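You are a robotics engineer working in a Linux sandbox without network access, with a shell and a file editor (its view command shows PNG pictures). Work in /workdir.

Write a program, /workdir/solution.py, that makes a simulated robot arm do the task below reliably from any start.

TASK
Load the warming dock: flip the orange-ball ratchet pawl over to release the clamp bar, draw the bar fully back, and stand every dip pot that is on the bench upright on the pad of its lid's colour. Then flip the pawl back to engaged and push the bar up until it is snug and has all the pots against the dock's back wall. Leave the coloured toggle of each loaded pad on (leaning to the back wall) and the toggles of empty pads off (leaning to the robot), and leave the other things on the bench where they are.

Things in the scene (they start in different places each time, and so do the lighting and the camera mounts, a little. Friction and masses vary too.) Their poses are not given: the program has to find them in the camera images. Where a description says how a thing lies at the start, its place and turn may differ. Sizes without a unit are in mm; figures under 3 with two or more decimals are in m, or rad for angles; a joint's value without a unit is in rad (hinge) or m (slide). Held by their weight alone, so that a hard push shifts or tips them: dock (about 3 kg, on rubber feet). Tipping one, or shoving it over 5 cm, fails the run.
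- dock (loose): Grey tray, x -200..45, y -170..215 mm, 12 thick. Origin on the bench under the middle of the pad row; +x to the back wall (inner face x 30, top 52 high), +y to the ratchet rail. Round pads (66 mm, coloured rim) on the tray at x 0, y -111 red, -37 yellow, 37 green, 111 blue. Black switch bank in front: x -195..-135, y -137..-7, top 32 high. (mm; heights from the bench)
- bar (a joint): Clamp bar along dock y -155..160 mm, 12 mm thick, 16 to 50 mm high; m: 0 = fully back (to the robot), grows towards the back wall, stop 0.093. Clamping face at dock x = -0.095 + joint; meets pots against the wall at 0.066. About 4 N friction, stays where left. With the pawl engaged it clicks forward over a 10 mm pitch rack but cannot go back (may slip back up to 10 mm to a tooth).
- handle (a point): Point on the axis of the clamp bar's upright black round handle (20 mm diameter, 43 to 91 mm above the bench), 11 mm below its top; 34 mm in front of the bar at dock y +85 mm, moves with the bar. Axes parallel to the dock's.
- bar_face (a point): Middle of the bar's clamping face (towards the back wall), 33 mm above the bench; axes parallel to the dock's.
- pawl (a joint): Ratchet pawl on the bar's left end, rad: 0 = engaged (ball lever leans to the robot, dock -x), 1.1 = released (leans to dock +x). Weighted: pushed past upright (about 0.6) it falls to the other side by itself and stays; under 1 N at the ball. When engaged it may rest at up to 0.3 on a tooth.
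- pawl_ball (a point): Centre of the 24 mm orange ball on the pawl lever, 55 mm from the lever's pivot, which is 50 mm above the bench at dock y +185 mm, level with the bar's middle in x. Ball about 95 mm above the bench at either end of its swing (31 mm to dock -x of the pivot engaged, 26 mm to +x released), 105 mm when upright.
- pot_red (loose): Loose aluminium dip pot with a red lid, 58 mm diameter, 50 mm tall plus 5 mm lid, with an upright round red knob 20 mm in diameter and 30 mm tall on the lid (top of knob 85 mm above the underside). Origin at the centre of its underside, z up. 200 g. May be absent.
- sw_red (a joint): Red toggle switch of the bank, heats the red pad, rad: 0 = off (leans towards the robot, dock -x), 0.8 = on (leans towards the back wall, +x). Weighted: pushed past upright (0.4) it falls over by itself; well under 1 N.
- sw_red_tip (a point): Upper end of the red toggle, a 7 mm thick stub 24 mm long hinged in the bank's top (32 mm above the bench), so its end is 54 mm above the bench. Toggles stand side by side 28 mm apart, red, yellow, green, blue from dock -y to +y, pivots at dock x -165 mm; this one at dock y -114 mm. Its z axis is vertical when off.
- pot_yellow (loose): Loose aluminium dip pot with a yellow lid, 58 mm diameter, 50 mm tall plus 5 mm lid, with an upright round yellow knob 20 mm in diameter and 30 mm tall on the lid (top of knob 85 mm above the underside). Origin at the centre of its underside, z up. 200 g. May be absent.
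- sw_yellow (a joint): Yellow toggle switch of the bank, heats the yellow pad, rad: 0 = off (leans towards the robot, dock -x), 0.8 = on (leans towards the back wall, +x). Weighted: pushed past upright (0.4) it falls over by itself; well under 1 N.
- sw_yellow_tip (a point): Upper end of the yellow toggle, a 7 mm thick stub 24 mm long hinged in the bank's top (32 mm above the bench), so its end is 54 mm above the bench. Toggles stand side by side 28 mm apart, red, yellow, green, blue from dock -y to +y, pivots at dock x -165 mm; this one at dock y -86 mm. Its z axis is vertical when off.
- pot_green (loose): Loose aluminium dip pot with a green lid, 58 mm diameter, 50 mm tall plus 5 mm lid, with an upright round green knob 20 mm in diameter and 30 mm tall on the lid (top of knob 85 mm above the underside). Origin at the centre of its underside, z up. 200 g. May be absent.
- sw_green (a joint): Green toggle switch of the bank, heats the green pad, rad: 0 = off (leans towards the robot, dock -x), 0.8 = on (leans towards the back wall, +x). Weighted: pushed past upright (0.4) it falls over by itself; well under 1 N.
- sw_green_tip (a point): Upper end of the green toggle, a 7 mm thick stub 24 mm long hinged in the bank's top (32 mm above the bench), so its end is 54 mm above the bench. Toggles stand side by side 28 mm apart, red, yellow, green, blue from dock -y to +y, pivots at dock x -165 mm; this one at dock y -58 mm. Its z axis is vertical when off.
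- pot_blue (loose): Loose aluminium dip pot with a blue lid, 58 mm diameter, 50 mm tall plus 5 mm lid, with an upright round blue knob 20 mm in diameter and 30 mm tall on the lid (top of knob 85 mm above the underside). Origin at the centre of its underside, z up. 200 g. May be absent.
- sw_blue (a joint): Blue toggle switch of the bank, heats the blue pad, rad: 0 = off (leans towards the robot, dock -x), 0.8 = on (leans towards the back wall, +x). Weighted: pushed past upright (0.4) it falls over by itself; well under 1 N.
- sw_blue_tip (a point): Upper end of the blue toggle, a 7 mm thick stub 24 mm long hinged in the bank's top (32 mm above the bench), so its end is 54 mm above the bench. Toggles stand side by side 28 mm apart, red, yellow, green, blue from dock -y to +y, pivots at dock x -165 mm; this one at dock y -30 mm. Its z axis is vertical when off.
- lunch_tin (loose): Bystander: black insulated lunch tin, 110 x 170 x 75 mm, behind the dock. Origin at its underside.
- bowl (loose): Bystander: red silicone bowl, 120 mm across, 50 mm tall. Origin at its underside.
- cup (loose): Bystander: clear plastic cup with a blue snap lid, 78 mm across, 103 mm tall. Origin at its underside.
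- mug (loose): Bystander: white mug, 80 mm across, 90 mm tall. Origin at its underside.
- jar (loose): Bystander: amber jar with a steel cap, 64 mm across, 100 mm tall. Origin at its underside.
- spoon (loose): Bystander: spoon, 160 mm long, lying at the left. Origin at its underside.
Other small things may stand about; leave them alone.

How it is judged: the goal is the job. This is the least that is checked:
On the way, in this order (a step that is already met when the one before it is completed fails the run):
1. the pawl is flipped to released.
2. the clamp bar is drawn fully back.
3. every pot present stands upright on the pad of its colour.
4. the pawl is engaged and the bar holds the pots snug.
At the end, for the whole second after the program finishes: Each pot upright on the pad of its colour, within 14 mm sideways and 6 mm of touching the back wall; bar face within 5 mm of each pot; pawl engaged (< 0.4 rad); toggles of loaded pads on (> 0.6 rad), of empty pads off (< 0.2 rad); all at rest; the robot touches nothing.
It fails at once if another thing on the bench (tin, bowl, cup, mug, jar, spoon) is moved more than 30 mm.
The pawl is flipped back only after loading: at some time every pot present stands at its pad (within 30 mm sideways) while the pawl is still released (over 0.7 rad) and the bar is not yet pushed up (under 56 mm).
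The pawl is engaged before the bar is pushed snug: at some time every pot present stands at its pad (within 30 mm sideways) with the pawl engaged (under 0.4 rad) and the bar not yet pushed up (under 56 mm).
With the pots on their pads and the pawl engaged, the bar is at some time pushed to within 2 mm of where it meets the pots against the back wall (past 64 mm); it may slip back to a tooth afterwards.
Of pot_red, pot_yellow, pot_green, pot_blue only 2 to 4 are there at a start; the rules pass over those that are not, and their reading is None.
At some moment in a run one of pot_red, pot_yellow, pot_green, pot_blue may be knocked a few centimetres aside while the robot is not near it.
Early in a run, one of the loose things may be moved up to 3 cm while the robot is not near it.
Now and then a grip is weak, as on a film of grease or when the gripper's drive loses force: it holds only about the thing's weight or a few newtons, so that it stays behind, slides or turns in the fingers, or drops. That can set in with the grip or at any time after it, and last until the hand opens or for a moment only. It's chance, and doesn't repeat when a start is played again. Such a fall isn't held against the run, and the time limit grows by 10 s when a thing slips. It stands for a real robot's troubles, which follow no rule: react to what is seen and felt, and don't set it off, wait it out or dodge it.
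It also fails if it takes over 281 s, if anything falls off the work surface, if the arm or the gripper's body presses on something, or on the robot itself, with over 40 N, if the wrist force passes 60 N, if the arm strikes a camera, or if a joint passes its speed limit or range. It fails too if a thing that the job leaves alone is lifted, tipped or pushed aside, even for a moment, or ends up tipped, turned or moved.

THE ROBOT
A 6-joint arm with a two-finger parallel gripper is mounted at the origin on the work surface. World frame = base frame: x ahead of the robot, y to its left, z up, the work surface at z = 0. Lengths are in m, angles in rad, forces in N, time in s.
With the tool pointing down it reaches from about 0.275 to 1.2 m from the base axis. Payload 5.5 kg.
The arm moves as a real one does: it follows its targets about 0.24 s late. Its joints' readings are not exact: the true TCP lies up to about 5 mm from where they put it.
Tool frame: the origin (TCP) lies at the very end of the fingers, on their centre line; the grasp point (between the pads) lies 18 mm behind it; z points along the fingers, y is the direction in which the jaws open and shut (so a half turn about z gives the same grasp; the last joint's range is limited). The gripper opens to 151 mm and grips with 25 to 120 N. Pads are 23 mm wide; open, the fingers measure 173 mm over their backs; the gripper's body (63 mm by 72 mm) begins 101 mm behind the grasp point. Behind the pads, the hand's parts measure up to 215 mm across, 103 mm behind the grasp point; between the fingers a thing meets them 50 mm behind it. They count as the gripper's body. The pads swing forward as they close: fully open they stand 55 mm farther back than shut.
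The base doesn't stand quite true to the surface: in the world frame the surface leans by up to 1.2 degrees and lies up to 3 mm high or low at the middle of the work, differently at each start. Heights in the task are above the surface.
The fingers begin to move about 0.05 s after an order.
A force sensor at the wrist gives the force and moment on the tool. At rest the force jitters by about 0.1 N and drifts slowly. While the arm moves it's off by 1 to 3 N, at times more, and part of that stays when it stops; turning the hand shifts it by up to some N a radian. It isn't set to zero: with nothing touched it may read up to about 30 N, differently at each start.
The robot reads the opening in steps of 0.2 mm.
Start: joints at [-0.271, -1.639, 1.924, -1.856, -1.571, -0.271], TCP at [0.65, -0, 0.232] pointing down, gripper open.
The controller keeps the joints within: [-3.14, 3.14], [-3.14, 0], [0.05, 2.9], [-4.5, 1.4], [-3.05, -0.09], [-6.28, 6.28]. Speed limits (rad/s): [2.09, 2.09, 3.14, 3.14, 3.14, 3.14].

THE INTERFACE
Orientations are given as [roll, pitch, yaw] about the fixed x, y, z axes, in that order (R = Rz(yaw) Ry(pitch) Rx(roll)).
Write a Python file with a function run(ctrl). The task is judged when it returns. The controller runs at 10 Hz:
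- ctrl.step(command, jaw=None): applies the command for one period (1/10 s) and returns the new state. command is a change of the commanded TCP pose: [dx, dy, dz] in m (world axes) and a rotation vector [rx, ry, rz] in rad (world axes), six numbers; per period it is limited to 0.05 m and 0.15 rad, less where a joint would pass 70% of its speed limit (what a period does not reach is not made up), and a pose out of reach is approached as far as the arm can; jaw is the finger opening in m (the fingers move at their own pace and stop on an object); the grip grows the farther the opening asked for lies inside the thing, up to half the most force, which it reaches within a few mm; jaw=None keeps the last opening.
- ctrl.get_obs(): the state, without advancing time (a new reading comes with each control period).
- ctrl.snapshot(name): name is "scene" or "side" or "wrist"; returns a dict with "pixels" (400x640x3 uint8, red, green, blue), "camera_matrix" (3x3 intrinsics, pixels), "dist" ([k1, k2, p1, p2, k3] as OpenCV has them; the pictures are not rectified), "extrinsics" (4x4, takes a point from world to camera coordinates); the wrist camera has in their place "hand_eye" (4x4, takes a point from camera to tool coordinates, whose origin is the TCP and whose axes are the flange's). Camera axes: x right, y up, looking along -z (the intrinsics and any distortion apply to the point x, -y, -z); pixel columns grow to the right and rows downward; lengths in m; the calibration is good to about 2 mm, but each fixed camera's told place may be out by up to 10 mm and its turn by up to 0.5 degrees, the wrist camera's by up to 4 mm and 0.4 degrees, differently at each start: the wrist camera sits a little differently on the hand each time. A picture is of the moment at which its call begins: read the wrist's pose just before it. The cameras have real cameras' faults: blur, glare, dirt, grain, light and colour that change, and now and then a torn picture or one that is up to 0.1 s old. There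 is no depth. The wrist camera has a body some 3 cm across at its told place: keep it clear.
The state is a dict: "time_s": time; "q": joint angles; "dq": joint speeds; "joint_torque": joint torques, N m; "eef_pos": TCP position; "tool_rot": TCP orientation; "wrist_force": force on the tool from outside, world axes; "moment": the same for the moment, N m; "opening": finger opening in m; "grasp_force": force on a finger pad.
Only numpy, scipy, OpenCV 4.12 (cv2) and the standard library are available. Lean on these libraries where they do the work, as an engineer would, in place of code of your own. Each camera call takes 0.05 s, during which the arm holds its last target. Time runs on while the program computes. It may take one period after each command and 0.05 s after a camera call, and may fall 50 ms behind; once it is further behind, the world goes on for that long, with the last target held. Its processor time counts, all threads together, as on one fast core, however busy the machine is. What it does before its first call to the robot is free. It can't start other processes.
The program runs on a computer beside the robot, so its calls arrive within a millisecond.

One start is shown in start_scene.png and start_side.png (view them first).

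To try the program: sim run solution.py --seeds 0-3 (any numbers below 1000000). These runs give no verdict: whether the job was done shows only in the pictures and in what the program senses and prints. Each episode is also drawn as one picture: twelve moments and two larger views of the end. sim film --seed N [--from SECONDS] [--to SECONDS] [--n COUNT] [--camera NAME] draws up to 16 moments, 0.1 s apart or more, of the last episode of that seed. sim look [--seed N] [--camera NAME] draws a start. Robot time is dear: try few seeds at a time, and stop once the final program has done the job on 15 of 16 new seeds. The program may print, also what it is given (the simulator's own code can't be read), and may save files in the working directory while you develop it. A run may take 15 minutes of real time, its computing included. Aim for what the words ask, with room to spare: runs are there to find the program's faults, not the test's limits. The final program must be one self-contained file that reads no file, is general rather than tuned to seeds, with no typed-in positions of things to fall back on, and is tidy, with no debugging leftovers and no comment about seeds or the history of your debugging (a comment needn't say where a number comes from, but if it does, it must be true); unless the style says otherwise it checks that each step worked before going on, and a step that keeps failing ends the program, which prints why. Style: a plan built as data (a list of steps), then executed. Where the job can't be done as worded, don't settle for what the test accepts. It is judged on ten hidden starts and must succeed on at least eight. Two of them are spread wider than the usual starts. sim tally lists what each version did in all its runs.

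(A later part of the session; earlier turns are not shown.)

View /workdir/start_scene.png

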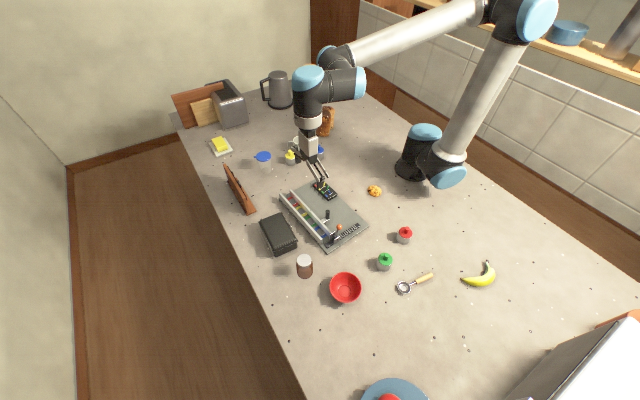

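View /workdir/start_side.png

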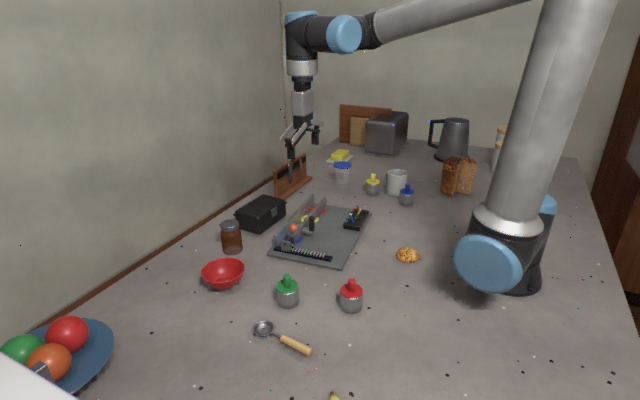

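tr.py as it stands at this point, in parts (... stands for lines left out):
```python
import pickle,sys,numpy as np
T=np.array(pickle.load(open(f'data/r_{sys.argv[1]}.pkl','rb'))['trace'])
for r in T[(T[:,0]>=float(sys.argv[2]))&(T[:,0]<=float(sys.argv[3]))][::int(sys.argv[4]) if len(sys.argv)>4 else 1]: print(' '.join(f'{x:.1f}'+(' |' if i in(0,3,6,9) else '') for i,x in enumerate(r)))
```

View /workdir/pics/film_11_2.png

```bash
cd /workdir; python3 tr.py 2728 46.3 50.5 2;echo; python3 tr.py 2728 133.3 136.6; echo;  python3 tr.py 2728 83.8 84.8
cat > sv.py <<'E'
import pickle,sys,numpy as np,cv2
from vis import balance
V=pickle.load(open(f'data/r_{sys.argv[1]}.pkl','rb'))['views']; I=[]
for t in sys.argv[2:]:
    v=min(V,key=lambda v:abs(v['t']-float(t))); im=np.clip(balance(v['shot']['pixels'].astype('f4'))*1.2,0,255).astype('uint8')[:300,:,::-1].copy()
    cv2.putText(im,'%.1f'%v['t'],(5,20),0,.6,(255,255,255),2); I.append(im)
if len(I)%2: I.append(I[0]*0)
cv2.imwrite('m.png',np.vstack([np.hstack(I[i:i+2]) for i in range(0,len(I),2)]))
E
python3 sv.py 2728 52.7 57 76.8 114.2 130 138.8
```

View /workdir/m.png

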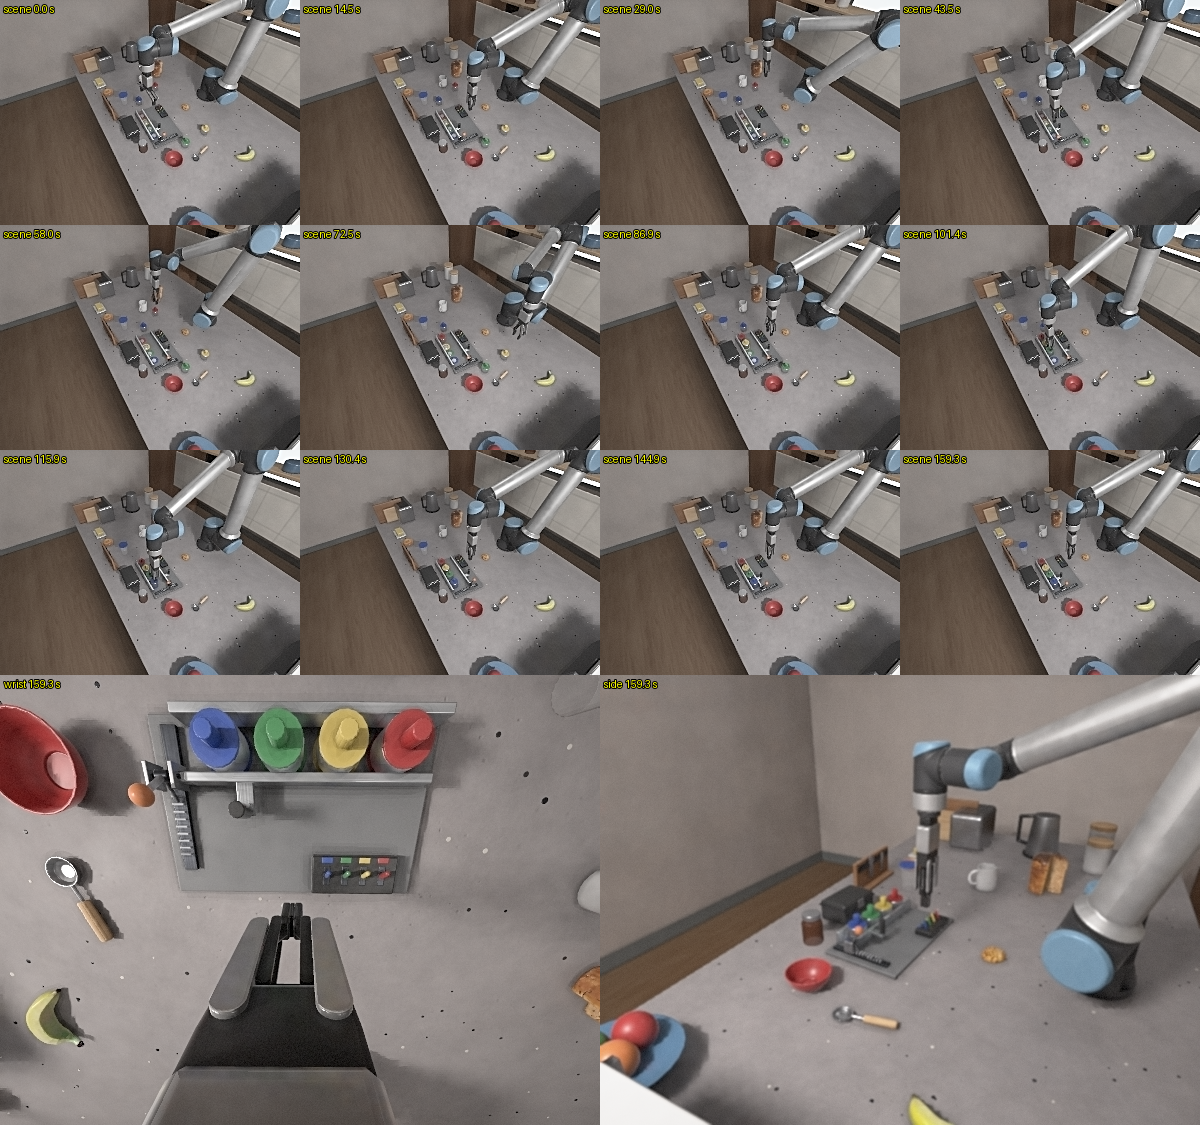

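```text
46.3 | -80.1 85.0 62.0 | -68.1 85.0 62.2 | 4.0 -2.0 -12.8 | 0.0 2.3
46.5 | -89.9 85.0 62.0 | -77.9 85.1 62.3 | 4.1 -1.7 -12.4 | 0.0 2.3
46.7 | -99.7 85.0 62.0 | -87.7 85.1 62.3 | 3.9 -1.3 -12.0 | 0.0 2.3
46.9 | -109.5 85.0 62.0 | -97.5 85.1 62.3 | 4.8 -1.5 -11.5 | 0.0 2.4
47.1 | -109.5 85.0 62.0 | -105.5 85.2 62.3 | 3.4 -0.6 -11.0 | 0.0 2.3
47.3 | -110.0 85.0 62.0 | -108.2 85.2 62.4 | 4.0 -0.8 -10.5 | 0.0 2.3
47.5 | -110.9 85.0 62.0 | -109.2 85.2 62.3 | 3.7 -0.6 -10.2 | 0.0 2.3
47.7 | -111.9 85.0 62.0 | -110.2 85.2 62.4 | 4.0 -0.6 -9.9 | 0.0 2.3
47.9 | -112.9 85.0 62.0 | -111.2 85.2 62.4 | 3.8 -0.2 -10.2 | 0.0 2.3
48.1 | -113.8 85.0 62.0 | -112.1 85.2 62.4 | 4.2 -0.7 -10.1 | 0.0 2.3
48.3 | -114.8 85.0 62.0 | -113.1 85.2 62.4 | 4.1 -0.3 -10.1 | 0.0 2.3
48.5 | -115.7 85.0 62.0 | -114.0 85.2 62.4 | 4.3 -0.5 -9.8 | 0.0 2.3
48.7 | -116.7 85.0 62.0 | -115.0 85.2 62.4 | 4.1 -0.2 -10.4 | 0.0 2.3
48.9 | -117.7 85.0 62.0 | -115.9 85.2 62.4 | 3.9 -0.2 -10.4 | 0.0 2.3
49.1 | -118.6 85.0 62.0 | -116.9 85.2 62.4 | 4.0 -0.0 -10.1 | 0.0 2.3
49.3 | -119.6 85.0 62.0 | -117.9 85.2 62.4 | 4.0 -0.4 -10.3 | 0.0 2.3
49.5 | -120.5 85.0 62.0 | -118.8 85.2 62.4 | 4.1 -0.3 -10.2 | 0.0 2.3
49.7 | -121.5 85.0 62.0 | -119.8 85.2 62.4 | 4.2 0.0 -10.1 | 0.0 2.3
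49.9 | -121.5 85.0 62.0 | -120.3 85.2 62.5 | 8.4 -0.2 -13.8 | 0.0 4.5
50.1 | -118.3 85.2 62.5 | -120.3 85.2 62.5 | 9.1 -0.3 -15.2 | 0.0 4.9
50.3 | -118.4 85.2 62.5 | -119.9 85.2 62.4 | -0.3 -2.2 -10.1 | 0.0 0.1

133.3 | -148.2 85.0 58.0 | -157.6 85.0 57.9 | -4.8 -2.9 -6.7 | -0.0 2.2
133.4 | -144.3 85.0 58.0 | -153.7 84.9 57.9 | -4.9 -3.4 -6.1 | -0.0 2.9
133.5 | -140.4 85.0 58.0 | -150.0 84.9 57.8 | -5.3 -3.8 -7.3 | -0.0 2.3
133.6 | -136.5 85.0 58.0 | -146.1 84.9 57.8 | -4.7 -4.0 -8.0 | -0.0 2.0
133.7 | -132.6 85.0 58.0 | -142.3 84.9 57.7 | -4.9 -4.2 -7.7 | -0.0 2.3
133.8 | -128.7 85.0 58.0 | -138.4 84.9 57.8 | -4.6 -5.1 -8.6 | -0.0 2.0
133.9 | -124.8 85.0 58.0 | -134.4 84.8 57.8 | -4.2 -4.8 -9.7 | -0.0 1.6
134.0 | -120.9 85.0 58.0 | -130.7 84.8 57.7 | -5.9 -5.1 -9.3 | -0.0 2.1
134.1 | -117.0 85.0 58.0 | -126.7 84.8 57.7 | -5.8 -5.2 -9.6 | -0.0 1.9
134.2 | -113.1 85.0 58.0 | -123.0 84.8 57.6 | -6.1 -4.2 -9.9 | -0.0 1.7
134.3 | -109.2 85.0 58.0 | -119.0 84.8 57.6 | -5.2 -5.1 -10.1 | -0.0 1.9
134.4 | -105.3 85.0 58.0 | -115.1 84.8 57.6 | -4.6 -4.7 -10.6 | -0.0 1.7
134.5 | -101.4 85.0 58.0 | -111.3 84.8 57.6 | -5.6 -4.8 -10.2 | -0.0 2.2
134.6 | -97.5 85.0 58.0 | -107.4 84.8 57.6 | -5.0 -5.2 -10.7 | -0.0 1.9
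134.7 | -97.5 85.0 58.0 | -103.5 84.8 57.6 | -6.5 -4.2 -9.6 | -0.0 3.8
134.8 | -97.5 85.0 58.0 | -101.0 84.8 57.5 | -5.0 -4.5 -10.7 | -0.0 2.0
134.9 | -97.5 85.0 58.0 | -99.5 84.8 57.5 | -4.8 -4.5 -11.0 | -0.0 1.9
135.0 | -97.0 85.0 58.0 | -98.8 84.8 57.5 | -4.8 -5.1 -10.6 | -0.0 1.8
135.1 | -96.5 85.0 58.0 | -98.3 84.8 57.5 | -4.8 -5.0 -10.8 | -0.0 1.8
135.2 | -96.0 85.0 58.0 | -97.9 84.8 57.5 | -4.8 -4.9 -10.9 | -0.0 1.8
135.3 | -95.6 85.0 58.0 | -97.4 84.8 57.5 | -4.8 -5.2 -10.5 | -0.0 1.8
135.4 | -95.1 85.0 58.0 | -97.0 84.8 57.5 | -6.2 -5.1 -9.9 | -0.0 2.4
135.5 | -94.6 85.0 58.0 | -96.6 84.8 57.5 | -6.7 -5.0 -9.6 | -0.0 2.6
135.6 | -94.1 85.0 58.0 | -96.1 84.8 57.5 | -6.9 -5.1 -9.6 | -0.0 2.6
135.7 | -93.6 85.0 58.0 | -95.6 84.8 57.5 | -7.3 -5.2 -9.1 | -0.0 2.9
135.8 | -93.1 85.0 58.0 | -95.2 84.8 57.5 | -9.5 -4.9 -7.4 | -0.0 4.0
135.9 | -92.7 85.0 58.0 | -95.1 84.8 57.4 | -14.4 -4.5 -3.4 | -0.0 6.3
136.0 | -92.2 85.0 58.0 | -94.9 84.8 57.3 | -19.1 -4.6 0.7 | -0.0 8.6
136.1 | -96.9 84.8 57.3 | -94.8 84.8 57.2 | -21.5 -4.5 3.6 | -0.0 9.8
136.2 | -95.2 84.8 57.3 | -95.2 84.7 57.3 | -10.7 -4.9 -3.3 | -0.0 4.5
136.3 | -97.2 84.8 57.3 | -95.4 84.7 57.3 | -3.8 -4.1 -8.8 | -0.0 1.4
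136.4 | -99.2 84.8 57.3 | -95.8 84.8 57.4 | -0.0 -2.4 -10.4 | -0.0 0.0
136.5 | -101.2 84.7 57.3 | -97.1 84.8 57.4 | -0.0 -2.6 -10.4 | -0.0 0.0
136.6 | -101.2 84.7 63.8 | -98.8 84.8 57.5 | -0.3 -2.3 -10.8 | 0.0 0.0

83.8 | -1.5 -37.0 74.4 | -1.7 -37.0 74.9 | -0.5 -2.3 -12.2 | 15.9 60.6
83.9 | -1.5 -37.0 74.1 | -1.7 -37.0 74.6 | -0.5 -2.6 -12.1 | 15.9 60.6
84.0 | -1.5 -37.0 73.8 | -1.7 -37.0 74.3 | -1.1 -2.5 -10.3 | 15.9 60.7
84.1 | -1.5 -37.0 73.5 | -1.5 -37.0 74.2 | -1.6 -2.0 -7.0 | 15.9 61.0
84.2 | -1.5 -37.0 75.8 | -1.4 -37.0 74.2 | -1.8 -2.2 -6.5 | 15.9 61.3
84.3 | -1.5 -37.0 74.5 | -1.6 -37.0 74.4 | -0.7 -2.6 -12.2 | 15.9 60.5
84.4 | -1.5 -37.0 74.5 | -1.7 -37.0 74.5 | -0.8 -2.2 -10.3 | 22.2 0.0
84.5 | -1.5 -37.0 74.5 | -1.5 -37.0 74.6 | -0.2 -2.5 -10.0 | 38.2 0.0
84.6 | -1.5 -37.0 74.5 | -1.5 -37.0 74.6 | -0.3 -2.6 -10.3 | 39.9 0.0
84.7 | -1.5 -37.0 74.5 | -1.5 -37.0 74.6 | -0.3 -2.7 -10.1 | 39.9 0.0
84.8 | -1.5 -37.0 81.3 | -1.6 -37.0 74.7 | -0.3 -2.5 -10.7 | 39.9 0.0
```

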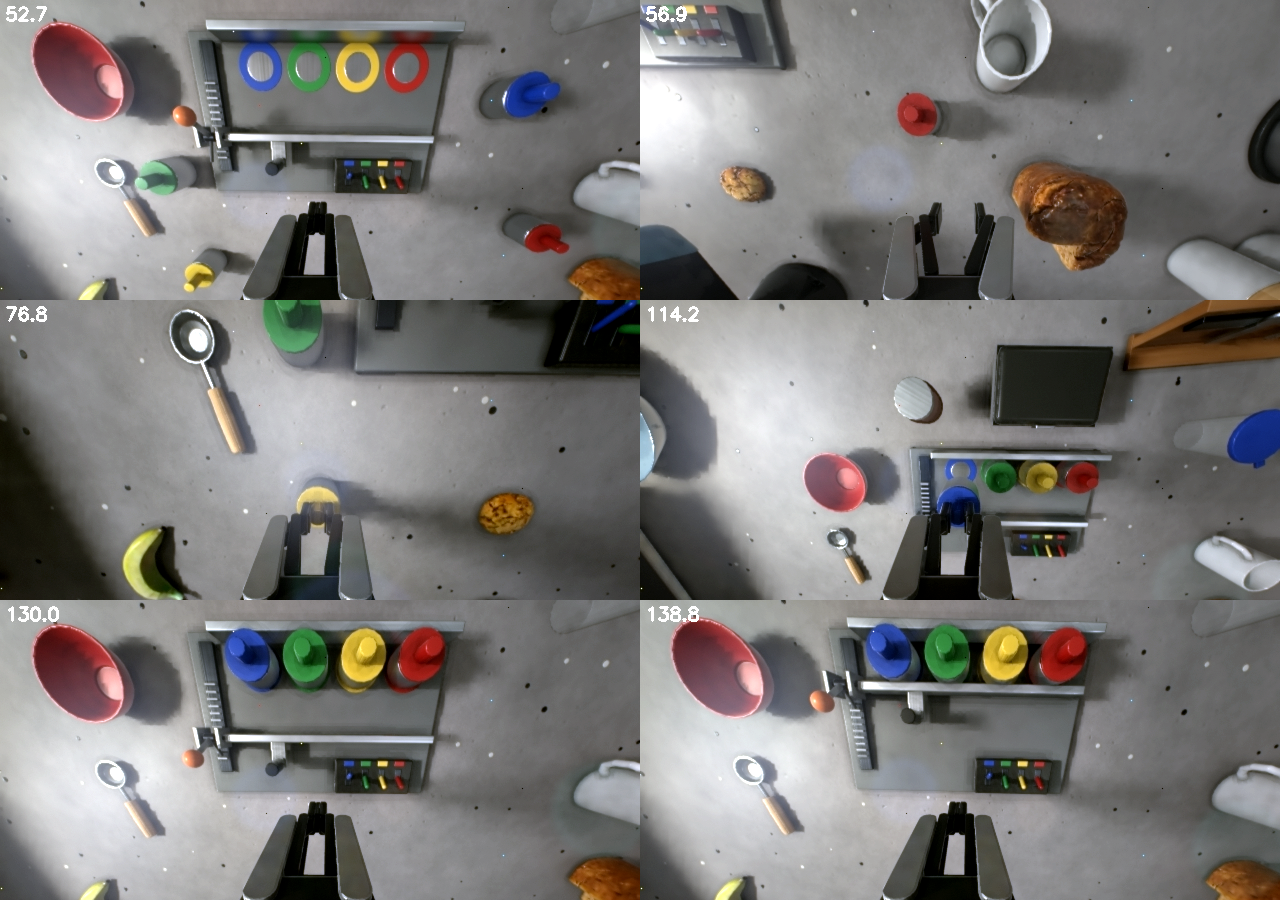

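```bash
cd /workdir; python3 - <<'E'
def rep(a,b,new):
    global s
    i=s.index(a); j=s.index(b,i) if b else len(s); s=s[:i]+new+s[j:]
def sub(a,b):
    global s
    assert a in s,a
    s=s.replace(a,b)
s=open('vis.py').read()
sub("-0.135, 0.085, 0.010","-0.141, 0.085, 0.010")
sub("FINGER_HALF = 0.0115","FINGER_HALF = 0.011")
sub('''        for level in (0.2, 0.32, 0.11):
            mask = cv2.morphologyEx((tint > level).astype(np.uint8), cv2.MORPH_OPEN, np.ones((3, 3)))
''','''        for level, width in ((0.2, 3), (0.32, 3), (0.11, 3), (0.16, 15)):
            kernel = cv2.getStructuringElement(cv2.MORPH_ELLIPSE, (width, width))
            mask = cv2.morphologyEx((tint > level).astype(np.uint8), cv2.MORPH_OPEN, kernel)
''')
sub("at several strengths of the colour","at several strengths and least widths")
rep("def fit_dock","    def unpack",'''# How far a fit may go: the dock's shift and turn, then the camera mount's shift and turn.
NUDGED = np.array([0.002, 0.002] + [0] * 10)
MOVED = np.array([0.05, 0.05, 0, 0, 0, 0.2] + [0] * 6)
UNCALIBRATED = np.array([0.05, 0.05, 0.006, 0.012, 0.012, 0.2] + [0.002] * 3 + [0.004] * 3)

DockFit = namedtuple("DockFit", "pose mount score")


def fit_dock(views, dock, covers, spread):
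    """Fit the dock's marks to the views; the score is the agreement of the worst view."""
    start, free = views[0].mount.copy(), np.flatnonzero(spread)

''')
sub("return *unpack(x), min(m.agreement(*unpack(x)) for m in matches)","return DockFit(*unpack(x), min(m.agreement(*unpack(x)) for m in matches))")
sub("spread, reaches=(7, 4, 3)):","spread):"); sub("for reach in reaches:","for reach in (9, 5, 3):")
sub("def toggle_lean",'''def triangulate(views, pixels):
    """The world point nearest to the rays through a pixel of each view."""
    origins = [v.camera()[:3, 3] for v in views]
    rays = [unit(v.on_plane(uv, np.eye(4), 0) - o) for v, uv, o in zip(views, pixels, origins)]
    across = [np.eye(3) - np.outer(ray, ray) for ray in rays]
    return np.linalg.lstsq(sum(across), sum(a @ o for a, o in zip(across, origins)), rcond=None)[0]


def find_pot(views, colour, dock, near):
    """The best fit of a pot, standing or not, to two views of the bench around a world point."""
    centres = []
    for pair in product(*([uv for uv, area in v.patches(colour) if 120 < area < 3000] for v in views)):
        point = triangulate(views, pair)
        if (np.linalg.norm(views[0].project(point) - pair[0]) < 5 and np.linalg.norm(point[:2] - near[:2]) < 0.25
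                and 0 < (point - dock[:3, 3]) @ dock[:3, 2] < 0.13
                and all(np.linalg.norm(point - other) > 0.006 for other in centres)):
            centres.append(point)

    def guess(centre, heading=0.0, tilt=0.0):
        turn = Rotation.from_matrix(dock[:3, :3]) * Rotation.from_euler("ZY", (heading, tilt))
        return pose(centre, turn.as_rotvec()) @ pose(-Z * (LID_Z + 0.006 * np.sin(tilt)))

    def best(guesses, turn):
        fits = [fit_body(views, colour, POT_TOP, T, (0.02, 0.02, 0.02, turn, turn, 0)) for T in guesses]
        return max(fits, key=lambda fit: fit.score, default=Fit(None, 0.0))

    standing = best([guess(c) for c in centres], 0)
    if standing.score > 0.87:
        return standing
    guesses = [guess(*g) for g in product(centres, np.arange(12) * np.pi / 6, (0.6, np.pi / 2))]
    guesses.sort(key=lambda T: -sum(overlap(v, colour, POT_TOP, T) for v in views))
    fallen = best(guesses[:8], 0.3)
    return fallen if fallen.score > standing.score + 0.08 else standing


def toggle_lean''')
sub("from collections import Counter, namedtuple","from collections import Counter, namedtuple\nfrom itertools import product")
open('vis.py','w').write(s)

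s=open('rest.py').read()
rep("def hand_down","class Arm","")
sub("        self.jaw = None\n","        self.jaw, self.holding = None, False\n")
sub('''        self.target, self.target_turn = target, turn

''','''        self.target, self.target_turn = target, turn
        if self.holding and self.opening < 0.008:
            self.holding = False
            raise Setback("the pot is not in the fingers")

''')
sub('''        if stop:
            self.settle()
''','''        if stop:
            self.settle()
            if np.linalg.norm(self.position - goal) > 0.004:
                self.target, self.target_turn = self.position, self.turn
                raise Setback("the hand did not get to its goal")
''')
rep("# ---- The job",None,'''# ---- The job
CLEAR_Z = 0.135                    # the fingertips pass over everything on the dock
TRAVEL_Z = 0.190                   # they, or a pot in them, pass over the things around it
GRIP_Z = LID_Z + 0.008             # fingertips above a pot's underside
KNOB_JAW = 0.040
PLACE_X = WALL_X - POT_R - 0.0025
CAMERA_AHEAD = 0.094
WORK_RADIUS, WORK_HALF_WIDTH = (0.33, 1.0), 0.6
GOOD_FIT = 0.65
CREEP = 0.003                      # m/s; the arm is stiff, and rigid things must be met slowly


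def over_tray(place):
    return all(low < v < high for v, (low, high) in zip(place, (TRAY_X, TRAY_Y)))


class Job:
    """What is known of the scene, and the actions and checks of which plans are made.

    A `place` is in dock coordinates, a `point` or a pose in the world's.
    """

    def __init__(self, ctrl):
        self.ctrl, self.arm = ctrl, Arm(ctrl)
        self.home = self.arm.position
        self.dock, self.mount = np.eye(4), np.zeros(6)
        self.dock_found = self.calibrated = False
        self.bar = None                # the bar's joint value, as last seen or felt
        self.pots = {}                 # colour: point at which it was last seen or let go
        self.yaw = 0.0                 # of the hand
        self.reached = None            # place at which the last press ended
        self.fresh = None              # a view of the dock, if nothing was touched since

    # -- moving and looking
    def world(self, place):
        return apply(self.dock, place)

    def local(self, point):
        return apply(np.linalg.inv(self.dock), point)

    @property
    def hand(self):
        return self.local(self.arm.target)

    def go(self, place, turn=None, **how):
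        self.fresh = None
        self.arm.move(self.world(place), turn, **how)

    def press(self, place, speed, limit, rest=None):
        self.fresh = None
        contact = self.arm.press(self.world(place), speed, limit, rest)
        self.reached = self.local(self.arm.position if contact is None else contact)
        return contact is not None

    def rise(self, height=CLEAR_Z):
        x, y, z = self.hand
        height = height if over_tray((x, y)) or z > CLEAR_Z - 0.01 else TRAVEL_Z
        if z < height - 0.01:
            self.go((x, y, height), speed=0.25, stop=False, limit=40)
            self.arm.step()

    def hover(self, place, height=CLEAR_Z, yaw=0.0, lean=0.0, stop=False):
        """Go over a place; the hand points down, or leans towards its camera's side."""
        self.rise(TRAVEL_Z if self.arm.holding else CLEAR_Z)
        legs = 1 + int(abs(yaw - self.yaw) / 3)
        for leg, (*at, self.yaw) in enumerate(np.linspace((*self.hand, self.yaw), (*place[:2], height, yaw), legs + 1)[1:], 1):
            turn = Rotation.from_matrix(self.dock[:3, :3]) * Rotation.from_euler("xyz", (np.pi, lean, self.yaw))
            self.go(at, turn, stop=stop and leg == legs)
        if not stop:
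            self.arm.settle(still=0.003)

    def shoot(self):
        state = self.ctrl.get_obs()
        tool = pose(state["eef_pos"], Rotation.from_euler("xyz", state["tool_rot"]).as_rotvec())
        return View([self.ctrl.snapshot("wrist") for _ in range(3)], tool, state["opening"], self.mount)

    def look(self, place, height=CLEAR_Z, yaw=0.0):
        """Take a view with the camera about straight above a place."""
        point = self.world((place[0] - CAMERA_AHEAD * np.cos(yaw), place[1] - CAMERA_AHEAD * np.sin(yaw), height))
        radius = np.linalg.norm(point[:2])
        point[:2] *= np.clip(radius, *WORK_RADIUS) / radius
        point[1] = np.clip(point[1], -WORK_HALF_WIDTH, WORK_HALF_WIDTH)
        self.hover(self.local(point), height, yaw, stop=True)
        return self.shoot()

    # -- the dock
    def covers(self):
        """The bar and the pots, as far as they are known: they may hide the dock's marks."""
        pot = np.r_[POT_CAN, POT_TOP[1]] * (1.15, 1.15, 1.1)
        parts = [pot + self.local(point) for point in self.pots.values()]
        if self.arm.holding:
            parts.append(pot + self.hand - Z * GRIP_Z)
        if self.bar is not None:
            parts.append(grid(BAR_FACE_X + self.bar + np.array([-BAR_THICK - 0.003, 0.003]), BAR_Y, BAR_Z))
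        return parts

    def track_dock(self, view):
        """Update the pose of the dock, which is loose; False if the view does not show it well."""
        fit = fit_dock([view], self.dock, self.covers(), NUDGED)
        start = fit.pose if fit.score > 0.7 else search_dock(view, self.dock)
        moved = fit_dock([view], start, self.covers(), MOVED)
        pads_bare = not any(over_tray(self.local(point)) for point in self.pots.values())
        LOG('dock', fit.score, moved.score, self.local(fit.pose[:3, 3])[:2] * 1e3, self.local(moved.pose[:3, 3])[:2] * 1e3)
        if moved.score > fit.score + (-0.05 if pads_bare and not self.arm.holding else 0.12):
            fit = moved
        if fit.score > 0.45:
            self.dock = fit.pose
        return fit.score > 0.45

    def overview(self):
        """An up-to-date view of the whole dock."""
        for y in (0.02, -0.06, 0.09):
            if self.fresh is None:
                view = self.look((-0.08, y))
                self.fresh = view if self.track_dock(view) else None
        if self.fresh is None:
            raise Setback("the dock cannot be made out")
        return self.fresh

    def dock_views(self, y):
        """The overview, and then, for as long as they are asked for, views from either side of dock y."""
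        yield self.overview()
        for side in (-0.05, 0.05):
            yield self.look((-0.07, y + side))

    def find_dock(self):
        self.arm.jaw = 0.0
        for back, aside in ((0.17, 0), (0.10, 0.12), (0.22, -0.12)):
            if not self.dock_found:
                self.arm.move(self.home + (-back, aside, 0))
                self.dock_found = self.track_dock(self.shoot())

    def dock_is_found(self):
        return self.dock_found

    def calibrate(self):
        """Views with the hand turned tell the camera's mount from the dock's pose; a touch gives height."""
        self.bar = self.ball_x() - BALL_ENGAGED - PAWL_X
        views = [self.overview(), self.look((-0.06, 0), yaw=np.pi / 2), self.look((-0.06, -0.17), 0.17),
                 self.look((-0.06, 0), yaw=-np.pi / 2), self.look((-0.06, 0.17), 0.17)]
        fit = fit_dock(views, self.dock, self.covers(), UNCALIBRATED)
        LOG('cal', fit.score, fit.pose[:3, 3] * 1e3, np.degrees(Rotation.from_matrix(fit.pose[:3, :3]).as_rotvec()), fit.mount * 1e3)
        if fit.score < 0.55:
            raise Setback("the views of the dock disagree")
        self.dock, self.mount[:] = fit.pose, fit.mount
        spot = np.array([-0.170, 0.028, TRAY_Z])
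        self.hover(spot)
        self.go(spot + 0.010 * Z, speed=0.2)
        if not self.press(spot - 0.009 * Z, CREEP, 3):
            raise Setback("the tray is not where it was seen")
        error = self.reached[2] - TRAY_Z
        LOG('touch', error * 1e3)
        self.dock = self.dock @ pose(Z * error)
        self.mount[2] -= error
        self.calibrated = True

    def is_calibrated(self):
        return self.calibrated

    # -- the pawl, the bar and the toggles, all pushed with the shut fingers
    def reach_down(self, place):
        self.rise()
        self.arm.jaw = 0.0
        self.hover(place)
        self.go(place, speed=0.15, limit=12)

    def ball_x(self):
        for view in self.dock_views(PAWL_Y - 0.03):
            for fit in find_bodies(view, "orange", BALL, self.dock, BALL_Z, BALL_Z):
                x, y, _ = self.local(fit.pose[:3, 3])
                on_rail = abs(y - PAWL_Y) < 0.015 and -0.045 < x - PAWL_X < BAR_STOP + 0.040
                if on_rail and fit.score > 0.55:
                    LOG('ball', x * 1e3, y * 1e3, fit.score)
                    return x
        raise Setback("the pawl's ball cannot be made out")

    def flip_pawl(self, released):
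        way = X if released else -X
        touch = (self.ball_x(), PAWL_Y, BALL_Z - 0.010) - way * (BALL_R + FINGER_HALF)
        self.reach_down(touch - way * 0.010)
        self.press(touch + way * 0.040, 0.04, 6)
        self.go(self.reached - way * 0.004, stop=False)

    def pawl_is(self, released):
        return (self.ball_x() > PAWL_X + self.bar) == released

    def slide_bar(self, way, goal, force):
        """Push the bar by its handle: briskly to near the goal, then slowly until it is stopped."""
        touch = (HANDLE_X, HANDLE_Y, BAR_Z[1] + 0.010) - way * (HANDLE_R + FINGER_HALF)
        self.reach_down(touch + X * self.bar - way * 0.016)
        rest = self.arm.force
        if not self.press(touch + X * goal - way * 0.007, 0.04, force + 2, rest):
            self.press(touch + X * goal + way * 0.007, 0.005, force, rest)
        self.bar = self.reached[0] - touch[0]
        LOG('bar', self.bar * 1e3)
        self.go(self.reached - way * 0.006, stop=False, limit=40)

    def draw_bar(self):
        self.bar = self.ball_x() - BALL_RELEASED - PAWL_X
        self.slide_bar(-X, 0.0, 11)

    def bar_is_back(self):
        return self.bar < 0.003 and self.ball_x() < PAWL_X + BALL_RELEASED + 0.004

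    def push_bar(self):
        self.slide_bar(X, BAR_SNUG, 16)

    def bar_is_snug(self):
        return self.bar > BAR_SNUG - 0.002 and self.ball_x() > PAWL_X + BALL_ENGAGED + BAR_SNUG - 0.005

    def flip_toggle(self, colour, on):
        """Push the stub upright, then follow it over on a rising line so as not to jam it."""
        way = X if on else -X
        upright = (TOGGLE_X, TOGGLE_Y[colour], BANK_Z + 0.014) - way * (TOGGLE_R + FINGER_HALF)
        self.reach_down(upright - way * 0.017)
        if not self.press(upright + way * 0.002, 0.03, 6):
            self.press(upright + way * 0.009 + Z * 0.014, 0.04, 6)

    def toggle_is(self, colour, on):
        for view in self.dock_views(TOGGLE_Y[colour]):
            lean = toggle_lean(view, self.dock, colour)
            LOG('toggle', colour, float(lean))
            if abs(lean) > 0.25:
                return (lean > 0) == on
        return False

    # -- finding the pots
    def survey(self):
        spots = ((-0.02, 0.36), (-0.24, 0.40), (-0.20, 0.0), (-0.24, -0.36), (-0.02, -0.34))
        return [self.look(spot, TRAVEL_Z + 0.02) for spot in spots]

    def in_work_area(self, point):
        return 0.25 < np.linalg.norm(point[:2]) < WORK_RADIUS[1] and point[0] > 0 and abs(point[1]) < WORK_HALF_WIDTH

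    def inspect(self, colour, point):
        """Look from two sides for a pot near a point."""
        place = self.local(point)
        side = np.copysign(0.085, self.hand[1] - place[1])
        views = [self.look(place + (-0.02, y, 0), TRAVEL_Z - 0.015) for y in (side, -side)]
        fit = find_pot(views, colour, self.dock, point)
        LOG('inspect', colour, fit.score, *(() if fit.pose is None else (self.local(fit.pose[:3, 3]) * 1e3, fit.pose[:3, 2] @ self.dock[:3, :3] * 100)))
        return fit

    def find_pots(self):
        """A pot is there if two views plainly put it at one spot, or if a closer look shows it."""
        views = self.survey()
        for colour in COLOURS:
            fits = []
            for view in views:
                fits += [f for f in find_bodies(view, colour, POT_TOP, self.dock, LID_Z, 0) if f.score > 0.5
                         and self.in_work_area(f.pose[:3, 3]) and not over_tray(self.local(f.pose[:3, 3]))][:1]
            fits.sort(key=lambda fit: -fit.score)
            LOG(colour, [((self.local(f.pose[:3, 3])[:2] * 1e3).round().tolist(), round(float(f.score), 2)) for f in fits])
            while fits and colour not in self.pots:
                point = fits[0].pose[:3, 3]
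                distances = [np.linalg.norm(f.pose[:3, 3] - point) for f in fits]
                if sum(d < 0.008 and f.score > 0.83 for d, f in zip(distances, fits)) >= 2:
                    self.pots[colour] = point
                elif (fit := self.inspect(colour, point)).score > GOOD_FIT and self.stands_on_bench(fit.pose):
                    self.pots[colour] = fit.pose[:3, 3]
                fits = [f for d, f in zip(distances, fits) if d > 0.1]

    def stands_on_bench(self, T):
        return T[:3, 2] @ self.dock[:3, 2] > 0.9 and abs(self.local(T[:3, 3])[2]) < 0.015

    def pots_are_found(self):
        return len(self.pots) >= 2

    def locate(self, colour):
        """A pot's pose: it is looked for where it was, then wherever its colour shows on the bench."""
        fit = self.inspect(colour, self.pots[colour])
        if fit.score < GOOD_FIT:
            points = [view.on_plane(uv, self.dock, 0.04) for view in self.survey()
                      for uv, area in view.patches(colour) if 100 < area < 1500]
            points = sorted(filter(self.in_work_area, points), key=lambda p: np.linalg.norm(p - self.pots[colour]))
            for _ in range(3):
                if points and fit.score < GOOD_FIT:
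                    fit = self.inspect(colour, points[0])
                    points = [p for p in points if np.linalg.norm(p - points[0]) > 0.1]
        if fit.score < GOOD_FIT:
            raise Setback("the pot cannot be found")
        self.pots[colour] = fit.pose[:3, 3]
        return fit.pose

    def pot_near_pad(self, view, colour):
        """The place of a pot that a view shows standing on the tray, or None."""
        fits = [fit_body([view], colour, POT_TOP, self.dock @ pose((0, PAD_Y[colour], PAD_Z)), (0.02, 0.02, 0, 0, 0, 0))]
        if fits[0].score < GOOD_FIT:
            fits = find_bodies(view, colour, POT_TOP, self.dock, PAD_Z + LID_Z, PAD_Z)
        places = [self.local(fit.pose[:3, 3]) for fit in fits if fit.score > GOOD_FIT]
        LOG('pot', colour, *[x for f in fits[:1] for x in (f.score, (self.local(f.pose[:3, 3])[:2] - (0, PAD_Y[colour])) * 1e3)])
        return next(filter(over_tray, places), None)

    # -- moving the pots
    def take(self, colour, T):
        """Grip a pot's knob and lift it a little.

        Returns the pot's pose in the hand and the lean of the hand at which the pot is upright.
        """
        base, axis = self.local(T[:3, 3]), T[:3, 2] @ self.dock[:3, :3]
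        tilt = np.arccos(min(axis[2], 1))
        yaw, lean = (np.arctan2(axis[1], axis[0]), min(tilt, 0.48)) if tilt > 0.15 else (0.0, 0.0)
        skew = tilt - lean if lean else 0.0
        back = Rotation.from_euler("ZY", (yaw, lean)).apply(Z)
        grip = base + axis * (GRIP_Z + 0.010 + 0.004 * np.sin(skew)) - back * 0.010
        self.hover(grip + back * 0.05, TRAVEL_Z - 0.015, yaw, lean)
        if lean:
            self.go(grip + back * 0.05, speed=0.1, limit=10)
            if self.press(grip, 0.01, 6) and np.linalg.norm(self.reached - grip) > 0.006:
                self.go(grip + back * 0.05, speed=0.1)
                raise Setback("the fingers cannot get at the fallen pot's knob")
        else:
            self.go(grip, speed=0.15, limit=12)
        self.arm.set_jaw(0.0)
        self.arm.holding = True
        view = self.shoot()
        held = np.linalg.inv(view.tool) @ fit_body([view], colour, POT_TOP, T, (0.005, 0.005, 0, 0, 0, 0)).pose
        LOG('grip', self.arm.opening * 1e3, self.arm.state['grasp_force'], held[:3, 3] * 1e3)
        self.go(grip + Z * 0.010, speed=0.05)
        if self.arm.state["grasp_force"] < 15 or (not skew and (self.sag(colour, held) or 0) > 0.005):
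            self.press(grip, 2 * CREEP, 3)
            self.let_go()
            raise Setback("the grip on the pot is weak")
        return held, -skew

    def sag(self, colour, held):
        """How far a pot has slid down in the fingers, or None if that cannot be seen."""
        view = self.shoot()
        expected = view.tool @ held
        fit = fit_body([view], colour, POT_TOP, expected, (0, 0.002, 0.02, 0, 0, 0))
        LOG('sag', (expected[2, 3] - fit.pose[2, 3]) * 1e3, fit.score, self.arm.state['grasp_force'])
        return max(expected[2, 3] - fit.pose[2, 3], 0) if fit.score > 0.35 else None

    def let_go(self):
        self.arm.holding = False
        self.arm.set_jaw(KNOB_JAW)

    def set_down(self, colour, held, lean, place, clearance):
        """Stand the held pot at a place, coming down `clearance` short of it in x."""
        goal = place - self.arm.target_turn.apply(held[:3, 3]) @ self.dock[:3, :3] if lean else place + Z * GRIP_Z
        self.go(goal + (-clearance, 0, 0.028), speed=0.15)
        sag = None if lean else self.sag(colour, held)
        self.go(goal + Z * (0.025 if sag is None else sag + 0.007), speed=0.06)
        self.press(goal - Z * 0.008, 2 * CREEP, 3)
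        LOG('landed', (self.reached - goal)[2] * 1e3)
        self.let_go()

    def carry(self, colour):
        """Bring a pot to its pad. If another pot is in the way, put it back and return the other's colour."""
        self.arm.jaw = KNOB_JAW
        T = self.locate(colour)
        try:
            held, lean = self.take(colour, T)
            # A fallen pot is stood up clear of the wall, the hand leaning away from the robot, camera on top.
            place = np.array([PLACE_X - (0.015 if lean else 0), PAD_Y[colour], PAD_Z])
            self.hover(place - X * 0.010, TRAVEL_Z, np.copysign(np.pi, self.yaw) if lean else 0.0, lean, stop=True)
            other = None if lean else self.pot_in_the_way(colour, place)
            if other is None:
                self.set_down(colour, held, lean, place, 0.010)
            else:
                self.hover(self.local(T[:3, 3]), TRAVEL_Z)
                self.set_down(colour, held, lean, self.local(T[:3, 3]), 0)
            return other
        finally:
            self.pots[colour] = self.world((*self.local(self.arm.position)[:2], PAD_Z))
            if self.arm.holding:
                self.press((*self.hand[:2], POT_R), 0.01, 5)
                self.let_go()
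            self.rise(TRAVEL_Z if self.yaw else CLEAR_Z)

    def pot_in_the_way(self, colour, place):
        view = self.shoot()
        self.track_dock(view)
        for other, point in self.pots.items():
            if other != colour and over_tray(self.local(point)):
                at = self.pot_near_pad(view, other)
                if at is not None and np.linalg.norm(at - place) < 2 * POT_R + 0.005:
                    return other
        return None

    def load_pot(self, colour):
        other = self.carry(colour)
        if other is not None:
            self.carry(other)

    def pot_is_loaded(self, colour):
        if not over_tray(self.local(self.pots[colour])):
            return False
        for view in self.dock_views(PAD_Y[colour]):
            place = self.pot_near_pad(view, colour)
            if place is not None:
                self.pots[colour] = self.world(place)
                return abs(place[1] - PAD_Y[colour]) < 0.008 and WALL_X - POT_R - place[0] < 0.005
        return False


# ---- The plan
# `act` and `check` are Job methods that both get `args`; the steps in `needs` must hold before acting.
Step = namedtuple("Step", "name act check args needs", defaults=((), ()))
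MAX_TRIES = 5

PREPARATION = [
    Step("find the dock", Job.find_dock, Job.dock_is_found),
    Step("calibrate on the dock", Job.calibrate, Job.is_calibrated),
    Step("find the pots", Job.find_pots, Job.pots_are_found),
]


def make_plan(colours):
    release = Step("release the pawl", Job.flip_pawl, Job.pawl_is, (True,))
    draw = Step("draw the bar back", Job.draw_bar, Job.bar_is_back, needs=(release,))
    loads = [Step(f"load the {c} pot", Job.load_pot, Job.pot_is_loaded, (c,), (draw,)) for c in colours]
    engage = Step("engage the pawl", Job.flip_pawl, Job.pawl_is, (False,), loads)
    clamp = Step("push the bar snug", Job.push_bar, Job.bar_is_snug, needs=(*loads, engage))
    toggles = [Step(f"switch {c} {'on' if c in colours else 'off'}", Job.flip_toggle, Job.toggle_is, (c, c in colours))
               for c in COLOURS]
    final_state = [*loads, engage, clamp, *toggles]
    return [release, draw, *final_state, *final_state]     # the second pass mends whatever came undone


def achieve(job, step, tries):
    """Work on a step until its check passes."""
    reason = "its check fails"
    while True:
        try:
            if step.check(job, *step.args):
                return
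            if tries[step.name] < MAX_TRIES:
                for need in step.needs:
                    achieve(job, need, tries)
                print(f"{job.arm.state['time_s']:6.1f} s: {step.name}")
                step.act(job, *step.args)
                reason = "its check fails"
        except Setback as setback:
            reason = str(setback)
            print(f"{job.arm.state['time_s']:6.1f} s: setback: {reason}")
        tries[step.name] += 1
        if tries[step.name] > MAX_TRIES:
            raise Failure(f"could not {step.name} in {MAX_TRIES} tries: {reason}")


def execute(job, plan):
    tries = Counter()
    for step in plan:
        achieve(job, step, tries)


def run(ctrl):
    job = Job(ctrl)
    try:
        execute(job, PREPARATION)
        execute(job, make_plan(list(job.pots)))
    except Failure as failure:
        print(f"Stopped: {failure}")
    else:
        print(f"Done: loaded {', '.join(job.pots)}")
''')
open('rest.py','w').write(s)
s=open('devtail.py').read()
sub("    if s not in [l[1] for l in _G['log'][-6:]]: print","    if (a[0] not in ('dock','ball','toggle','sag','pot') or (a[0]=='dock' and a[1]<.75) or (a[0]=='sag' and (a[1]>3 or a[2]<.5 or a[3]<50)) or (a[0]=='pot' and (len(a)<3 or a[2]<.8))) and s not in [l[1] for l in _G['log'][-6:]]: print")
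sub("    try: _run(ctrl)","    import time; t0=time.time()\n    try: _run(ctrl); print('wall',round(time.time()-t0)); print(' | '.join(dict.fromkeys(l[1] for l in _G['log'][-11:])))")
open('devtail.py','w').write(s)
E
cat vis.py rest.py devtail.py > dev.py; time sim run dev.py --seeds 6,14,17,18
```

```text
seed 6: ran (170.79 s, 2.09 s of it while the program computed)
  peaks (forces smoothed over 0.04 s; joint_speed as a share of its limit): {'wrist_N': 26.46, 'joint_speed': 0.53}
  printed:
    key 36200
       0.0 s: find the dock
       1.9 dock 0 0.854 [0. 0.] [596.   -7.7]
       1.6 s: calibrate on the dock
       3.4 dock 0.721 0.718 [ 0.6 -0.8] [ 0.6 -0.9]
      13.5 cal 0.925 [596.2  -5.8   1.4] [ 0.6  0.8 -1.3] [-0.8 -2.7  0.2  2.2 -3.3  1. ]
      19.8 touch 0.411
      19.8 s: find the pots
      32.0 red [([-162.0, 361.0], 0.96), ([-160.0, 359.0], 0.92), ([-162.0, 360.0], 0.78)]
      32.3 yellow [([-3.0, 286.0], 0.95), ([-1.0, 286.0], 0.94), ([-310.0, 69.0], 0.62)]
      32.5 green [([-150.0, -242.0], 0.97), ([-149.0, -245.0], 0.96), ([-152.0, -241.0], 0.95), ([-151.0, -243.0], 0.94)]
      32.8 blue [([-121.0, -347.0], 0.96), ([-121.0, -350.0], 0.94), ([-124.0, -346.0], 0.9)]
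      35.1 s: release the pawl
      42.1 s: draw the bar back
      49.9 bar -0.368
      52.1 s: load the red pot
      56.2 inspect red 0.959 [-161.   360.9   -1.5] [ -0.   0. 100.]
      59.6 grip 15.4 62 [-0.7  0.3 63.5]
      68.4 landed 1.84
      71.2 s: load the yellow pot
      75.0 inspect yellow 0.966 [ -2.7 285.8  -2. ] [ -0.   0. 100.]
      78.4 grip 15.4 61.7 [-0.8  0.5 63.5]
      82.5 s: setback: the grip on the pot is weak
      84.6 s: load the yellow pot
      88.3 inspect yellow 0.961 [ -2.4 286.6  -2. ] [ -0.   0. 100.]
      91.7 grip 15.4 61.8 [-1.3  0.1 63.6]
      95.8 pot red 0.763 [-2.5 -1. ]
     100.2 landed 0.743
     102.9 s: load the green pot
     106.7 inspect green 0.965 [-151.2 -242.7    3.6] [ -0.   0. 100.]
     110.0 grip 15.4 61.4 [-0.1  0.4 63.5]
     115.8 sag -0.0147 0.434 60.8
     118.5 landed 0.797
     121.1 s: load the blue pot
     125.2 inspect blue 0.97 [-123.8 -346.5    4.1] [ -0.   0. 100.]
     128.6 grip 15.4 61.5 [-0.8 -0.1 63.5]
     133.2 pot green 0.774 [-2.3  0.3]
     134.9 sag 1.17 0.412 60.8
     137.8 landed 0.462
     140.5 s: engage the pawl
     147.5 s: push the bar snug
     154.4 bar 65.4
     156.8 s: switch yellow on
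     163.2 s: switch blue on
    Done: loaded red, yellow, green, blue
    wall 360
    toggle blue 0.718 | pot red 0.959 [ 0.7 -0.8] | pot yellow 0.952 [ 0.8 -0.2] | pot green 0.935 [1.1 1.5] | pot blue 0.957 [1.  1.6] | ball -61.3 189 0.9 | toggle red 0.864 | toggle yellow 0.87 | toggle green 0.791
seed 14: ran (152.77 s, 2.52 s of it while the program computed)
  peaks (forces smoothed over 0.04 s; joint_speed as a share of its limit): {'wrist_N': 25.68, 'joint_speed': 0.51}
  printed:
    key 45062
       0.0 s: find the dock
       2.0 dock 0 0.857 [0. 0.] [ 630.3 -125.6]
       1.6 s: calibrate on the dock
      13.8 cal 0.928 [ 632.1 -124.7   -1.8] [ 0.3 -0.3  4.3] [ 1.1 -1.7 -0.2 -0.3 -2.   3.3]
      19.8 touch 1.26
      19.8 s: find the pots
      32.2 red [([-162.0, 342.0], 0.97), ([-162.0, 338.0], 0.96), ([-161.0, 341.0], 0.85), ([-162.0, 339.0], 0.7)]
      32.5 yellow [([-291.0, -272.0], 0.97), ([-291.0, -276.0], 0.96), ([-291.0, -272.0], 0.95), ([-328.0, 201.0], 0.65)]
      32.7 green [([-88.0, 531.0], 0.97), ([-87.0, 530.0], 0.97), ([-88.0, 530.0], 0.77)]
      33.0 blue [([-173.0, -284.0], 0.95), ([-172.0, -288.0], 0.95), ([-173.0, -287.0], 0.92), ([-175.0, -283.0], 0.78)]
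      35.3 s: release the pawl
      42.3 s: draw the bar back
      50.1 bar -0.524
      52.3 s: load the red pot
      56.3 inspect red 0.949 [-161.1  341.6   -3.9] [ -0.   0. 100.]
      59.7 grip 15.6 62 [-1.   0.3 63.6]
      68.6 landed 1.15
      71.4 s: load the yellow pot
      75.7 inspect yellow 0.962 [-291.4 -273.2    5.8] [ -0.   0. 100.]
      79.1 grip 15.4 61 [-0.1 -0.1 63.5]
      87.4 landed 2.83
      90.1 s: load the green pot
      94.7 inspect green 0.958 [-87.3 532.1  -6.5] [ -0.   0. 100.]
      98.1 grip 15.6 62 [-1.4  0.2 63.6]
     107.3 landed 0.0691
     109.9 s: load the blue pot
     113.9 inspect blue 0.959 [-204.2 -251.9    4.3] [ -0.   0. 100.]
     117.2 grip 15.6 61.1 [-0.4 -0.3 63.5]
     126.2 landed 0.00238
     128.8 s: engage the pawl
     135.9 s: push the bar snug
     142.5 bar 65.1
     144.9 s: switch green on
    Done: loaded red, yellow, green, blue
    wall 292
    toggle blue 0.809 | pot red 0.951 [ 0.8 -1.2] | pot yellow 0.949 [0.7 0.6] | pot green 0.948 [1.2 0.6] | pot blue 0.904 [0.9 1.3] | ball -61.4 188 0.893 | toggle red 0.882 | toggle yellow 0.872 | toggle green 0.832
seed 17: ran (159.39 s, 7.59 s of it while the program computed)
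  peaks (forces smoothed over 0.04 s; joint_speed as a share of its limit): {'wrist_N': 26.49, 'joint_speed': 0.5}
  printed:
    key 91148
       0.0 s: find the dock
       1.9 dock 0 0.724 [0. 0.] [695.1   2.4]
       1.6 s: calibrate on the dock
       3.4 dock 0.737 0.74 [-0.7  0.7] [-0.7  0.7]
      13.7 cal 0.86 [691.3   5.5   0.2] [ 1.3  0.  -1.3] [-1.9 -0.6  0.  -2.7 -0.4  8.4]
      20.3 touch -0.449
      20.3 s: find the pots
      32.6 red []
      34.3 yellow [([-127.0, 334.0], 0.89), ([-126.0, 334.0], 0.87), ([-126.0, 331.0], 0.76), ([-143.0, -436.0], 0.59), ([-396.0, -32.0], 0.54)]
      34.4 green [([-173.0, -388.0], 0.97), ([-174.0, -385.0], 0.95), ([-175.0, -385.0], 0.74)]
      34.7 blue [([-212.0, 360.0], 0.89), ([-212.0, 361.0], 0.67), ([-211.0, 359.0], 0.64)]
      40.2 inspect blue 0.84 [-211.2  360.3   -4.6] [  0.  -0. 100.]
      42.8 s: release the pawl
      50.1 s: draw the bar back
      59.1 bar -6.05
      61.3 s: load the yellow pot
      66.2 inspect yellow 0.881 [-119.3  334.    -3.2] [  0.  -0. 100.]
      69.6 grip 15.8 60.9 [-0.7 -0.5 63.6]
      78.4 landed 0.0359
      81.1 s: load the green pot
      85.6 inspect green 0.958 [-232.9 -377.4    2.8] [  0.  -0. 100.]
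      88.8 grip 15.6 61.1 [-0.6 -0.2 63.5]
      92.8 s: setback: the grip on the pot is weak
      95.2 s: load the green pot
      99.7 inspect green 0.96 [-232.9 -378.3    3.1] [  0.  -0. 100.]
     103.0 grip 15.6 61.1 [-0.6 -0.5 63.5]
     107.6 pot yellow 0.678 [-4.5 -0.9]
     109.2 sag -1.69 0.482 60.7
     112.0 landed 0.452
     114.5 s: load the blue pot
     119.2 inspect blue 0.86 [-204.1  361.5   -4.3] [  0.  -0. 100.]
     122.6 grip 15.8 61.4 [-1.4  1.7 63.5]
     123.8 sag 0.513 0 60.5
     126.8 pot yellow 0.78 [-3.9 -0.8]
     126.8 pot green 0.677 [-1.3  1.1]
     128.5 sag -2.83 0.381 60.5
     131.7 landed -2.16
     134.6 pot blue 0.77 [-1.4  0.6]
     134.4 s: engage the pawl
     142.1 pot blue 0.778 [-1.4  0.7]
     141.7 s: push the bar snug
     148.9 bar 65
     151.3 s: switch blue on
     157.7 pot blue 0.799 [0.8 0.8]
    Done: loaded yellow, green, blue
    wall 319
    dock 0.957 0.957 [-0.   0.2] [ 0.5 -0.3] | toggle blue 0.835 | pot yellow 0.864 [1.6 0.6] | pot green 0.945 [0.8 1.2] | pot blue 0.799 [0.8 0.8] | ball -61.1 188 0.622 | toggle red -0.905 | toggle yellow 0.581 | toggle green 0.828
seed 18: ran (138.09 s, 3.69 s of it while the program computed)
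  peaks (forces smoothed over 0.04 s; joint_speed as a share of its limit): {'wrist_N': 29.25, 'joint_speed': 0.52}
  printed:
    key 38860
       0.0 s: find the dock
       1.9 dock 0 0.841 [0. 0.] [598.4 -78.4]
       1.6 s: calibrate on the dock
       3.4 dock 0.727 0.734 [ 0.5 -0.5] [ 0.7 -0.7]
      16.4 cal 0.945 [600.9 -76.1   0.6] [ 0.4 -0.7 -4.4] [ 2.  -3.   0.1 -0.6 -4.5  6.9]
      22.8 touch 0.0107
      22.8 s: find the pots
      35.3 red [([-150.0, 491.0], 0.94), ([-150.0, 492.0], 0.89), ([-150.0, 492.0], 0.8)]
      36.0 yellow [([-114.0, -428.0], 0.94), ([-116.0, -427.0], 0.91), ([-113.0, -431.0], 0.85)]
      36.1 green []
      36.4 blue [([-138.0, 368.0], 0.94), ([-138.0, 368.0], 0.94), ([-138.0, 367.0], 0.88)]
      38.7 s: release the pawl
      45.8 s: draw the bar back
      53.9 bar -0.366
      56.1 s: load the red pot
      60.8 inspect red 0.95 [-150.3  492.5   -0.2] [  0.   0. 100.]
      64.2 grip 15.4 60.9 [-0.2 -0.6 63.5]
      73.4 landed 1.92
      76.2 s: load the yellow pot
      80.8 inspect yellow 0.943 [-115.5 -426.9    2.6] [  0.   0. 100.]
      84.1 grip 15.4 61.3 [-0.3 -0.  63.5]
      92.6 landed 2.21
      95.3 s: load the blue pot
      99.4 inspect blue 0.917 [-137.9  367.8   -0.6] [  0.   0. 100.]
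     102.8 grip 15.6 60.2 [-1.2 -1.1 63.5]
     111.2 landed 0.394
     113.9 s: engage the pawl
     121.1 s: push the bar snug
     128.1 bar 65.5
     130.4 s: switch blue on
    Done: loaded red, yellow, blue
    wall 265
    dock 1 1 [ 0.  -0.2] [-0.  -0.1] | toggle blue 0.898 | pot red 0.931 [ 0.8 -1.6] | pot yellow 0.919 [1.  0.9] | pot blue 0.905 [1.3 1. ] | ball -61 188 0.703 | toggle red 0.905 | toggle yellow 0.905 | toggle green -0.752
seed 6 drawn, picture: /workdir/pics/film_15_6.png
seed 14 drawn, picture: /workdir/pics/film_15_14.png
seed 17 drawn, picture: /workdir/pics/film_15_17.png
seed 18 drawn, picture: /workdir/pics/film_15_18.png
4 run

real	6m7.206s
user	0m0.032s
sys	0m0.018s
```

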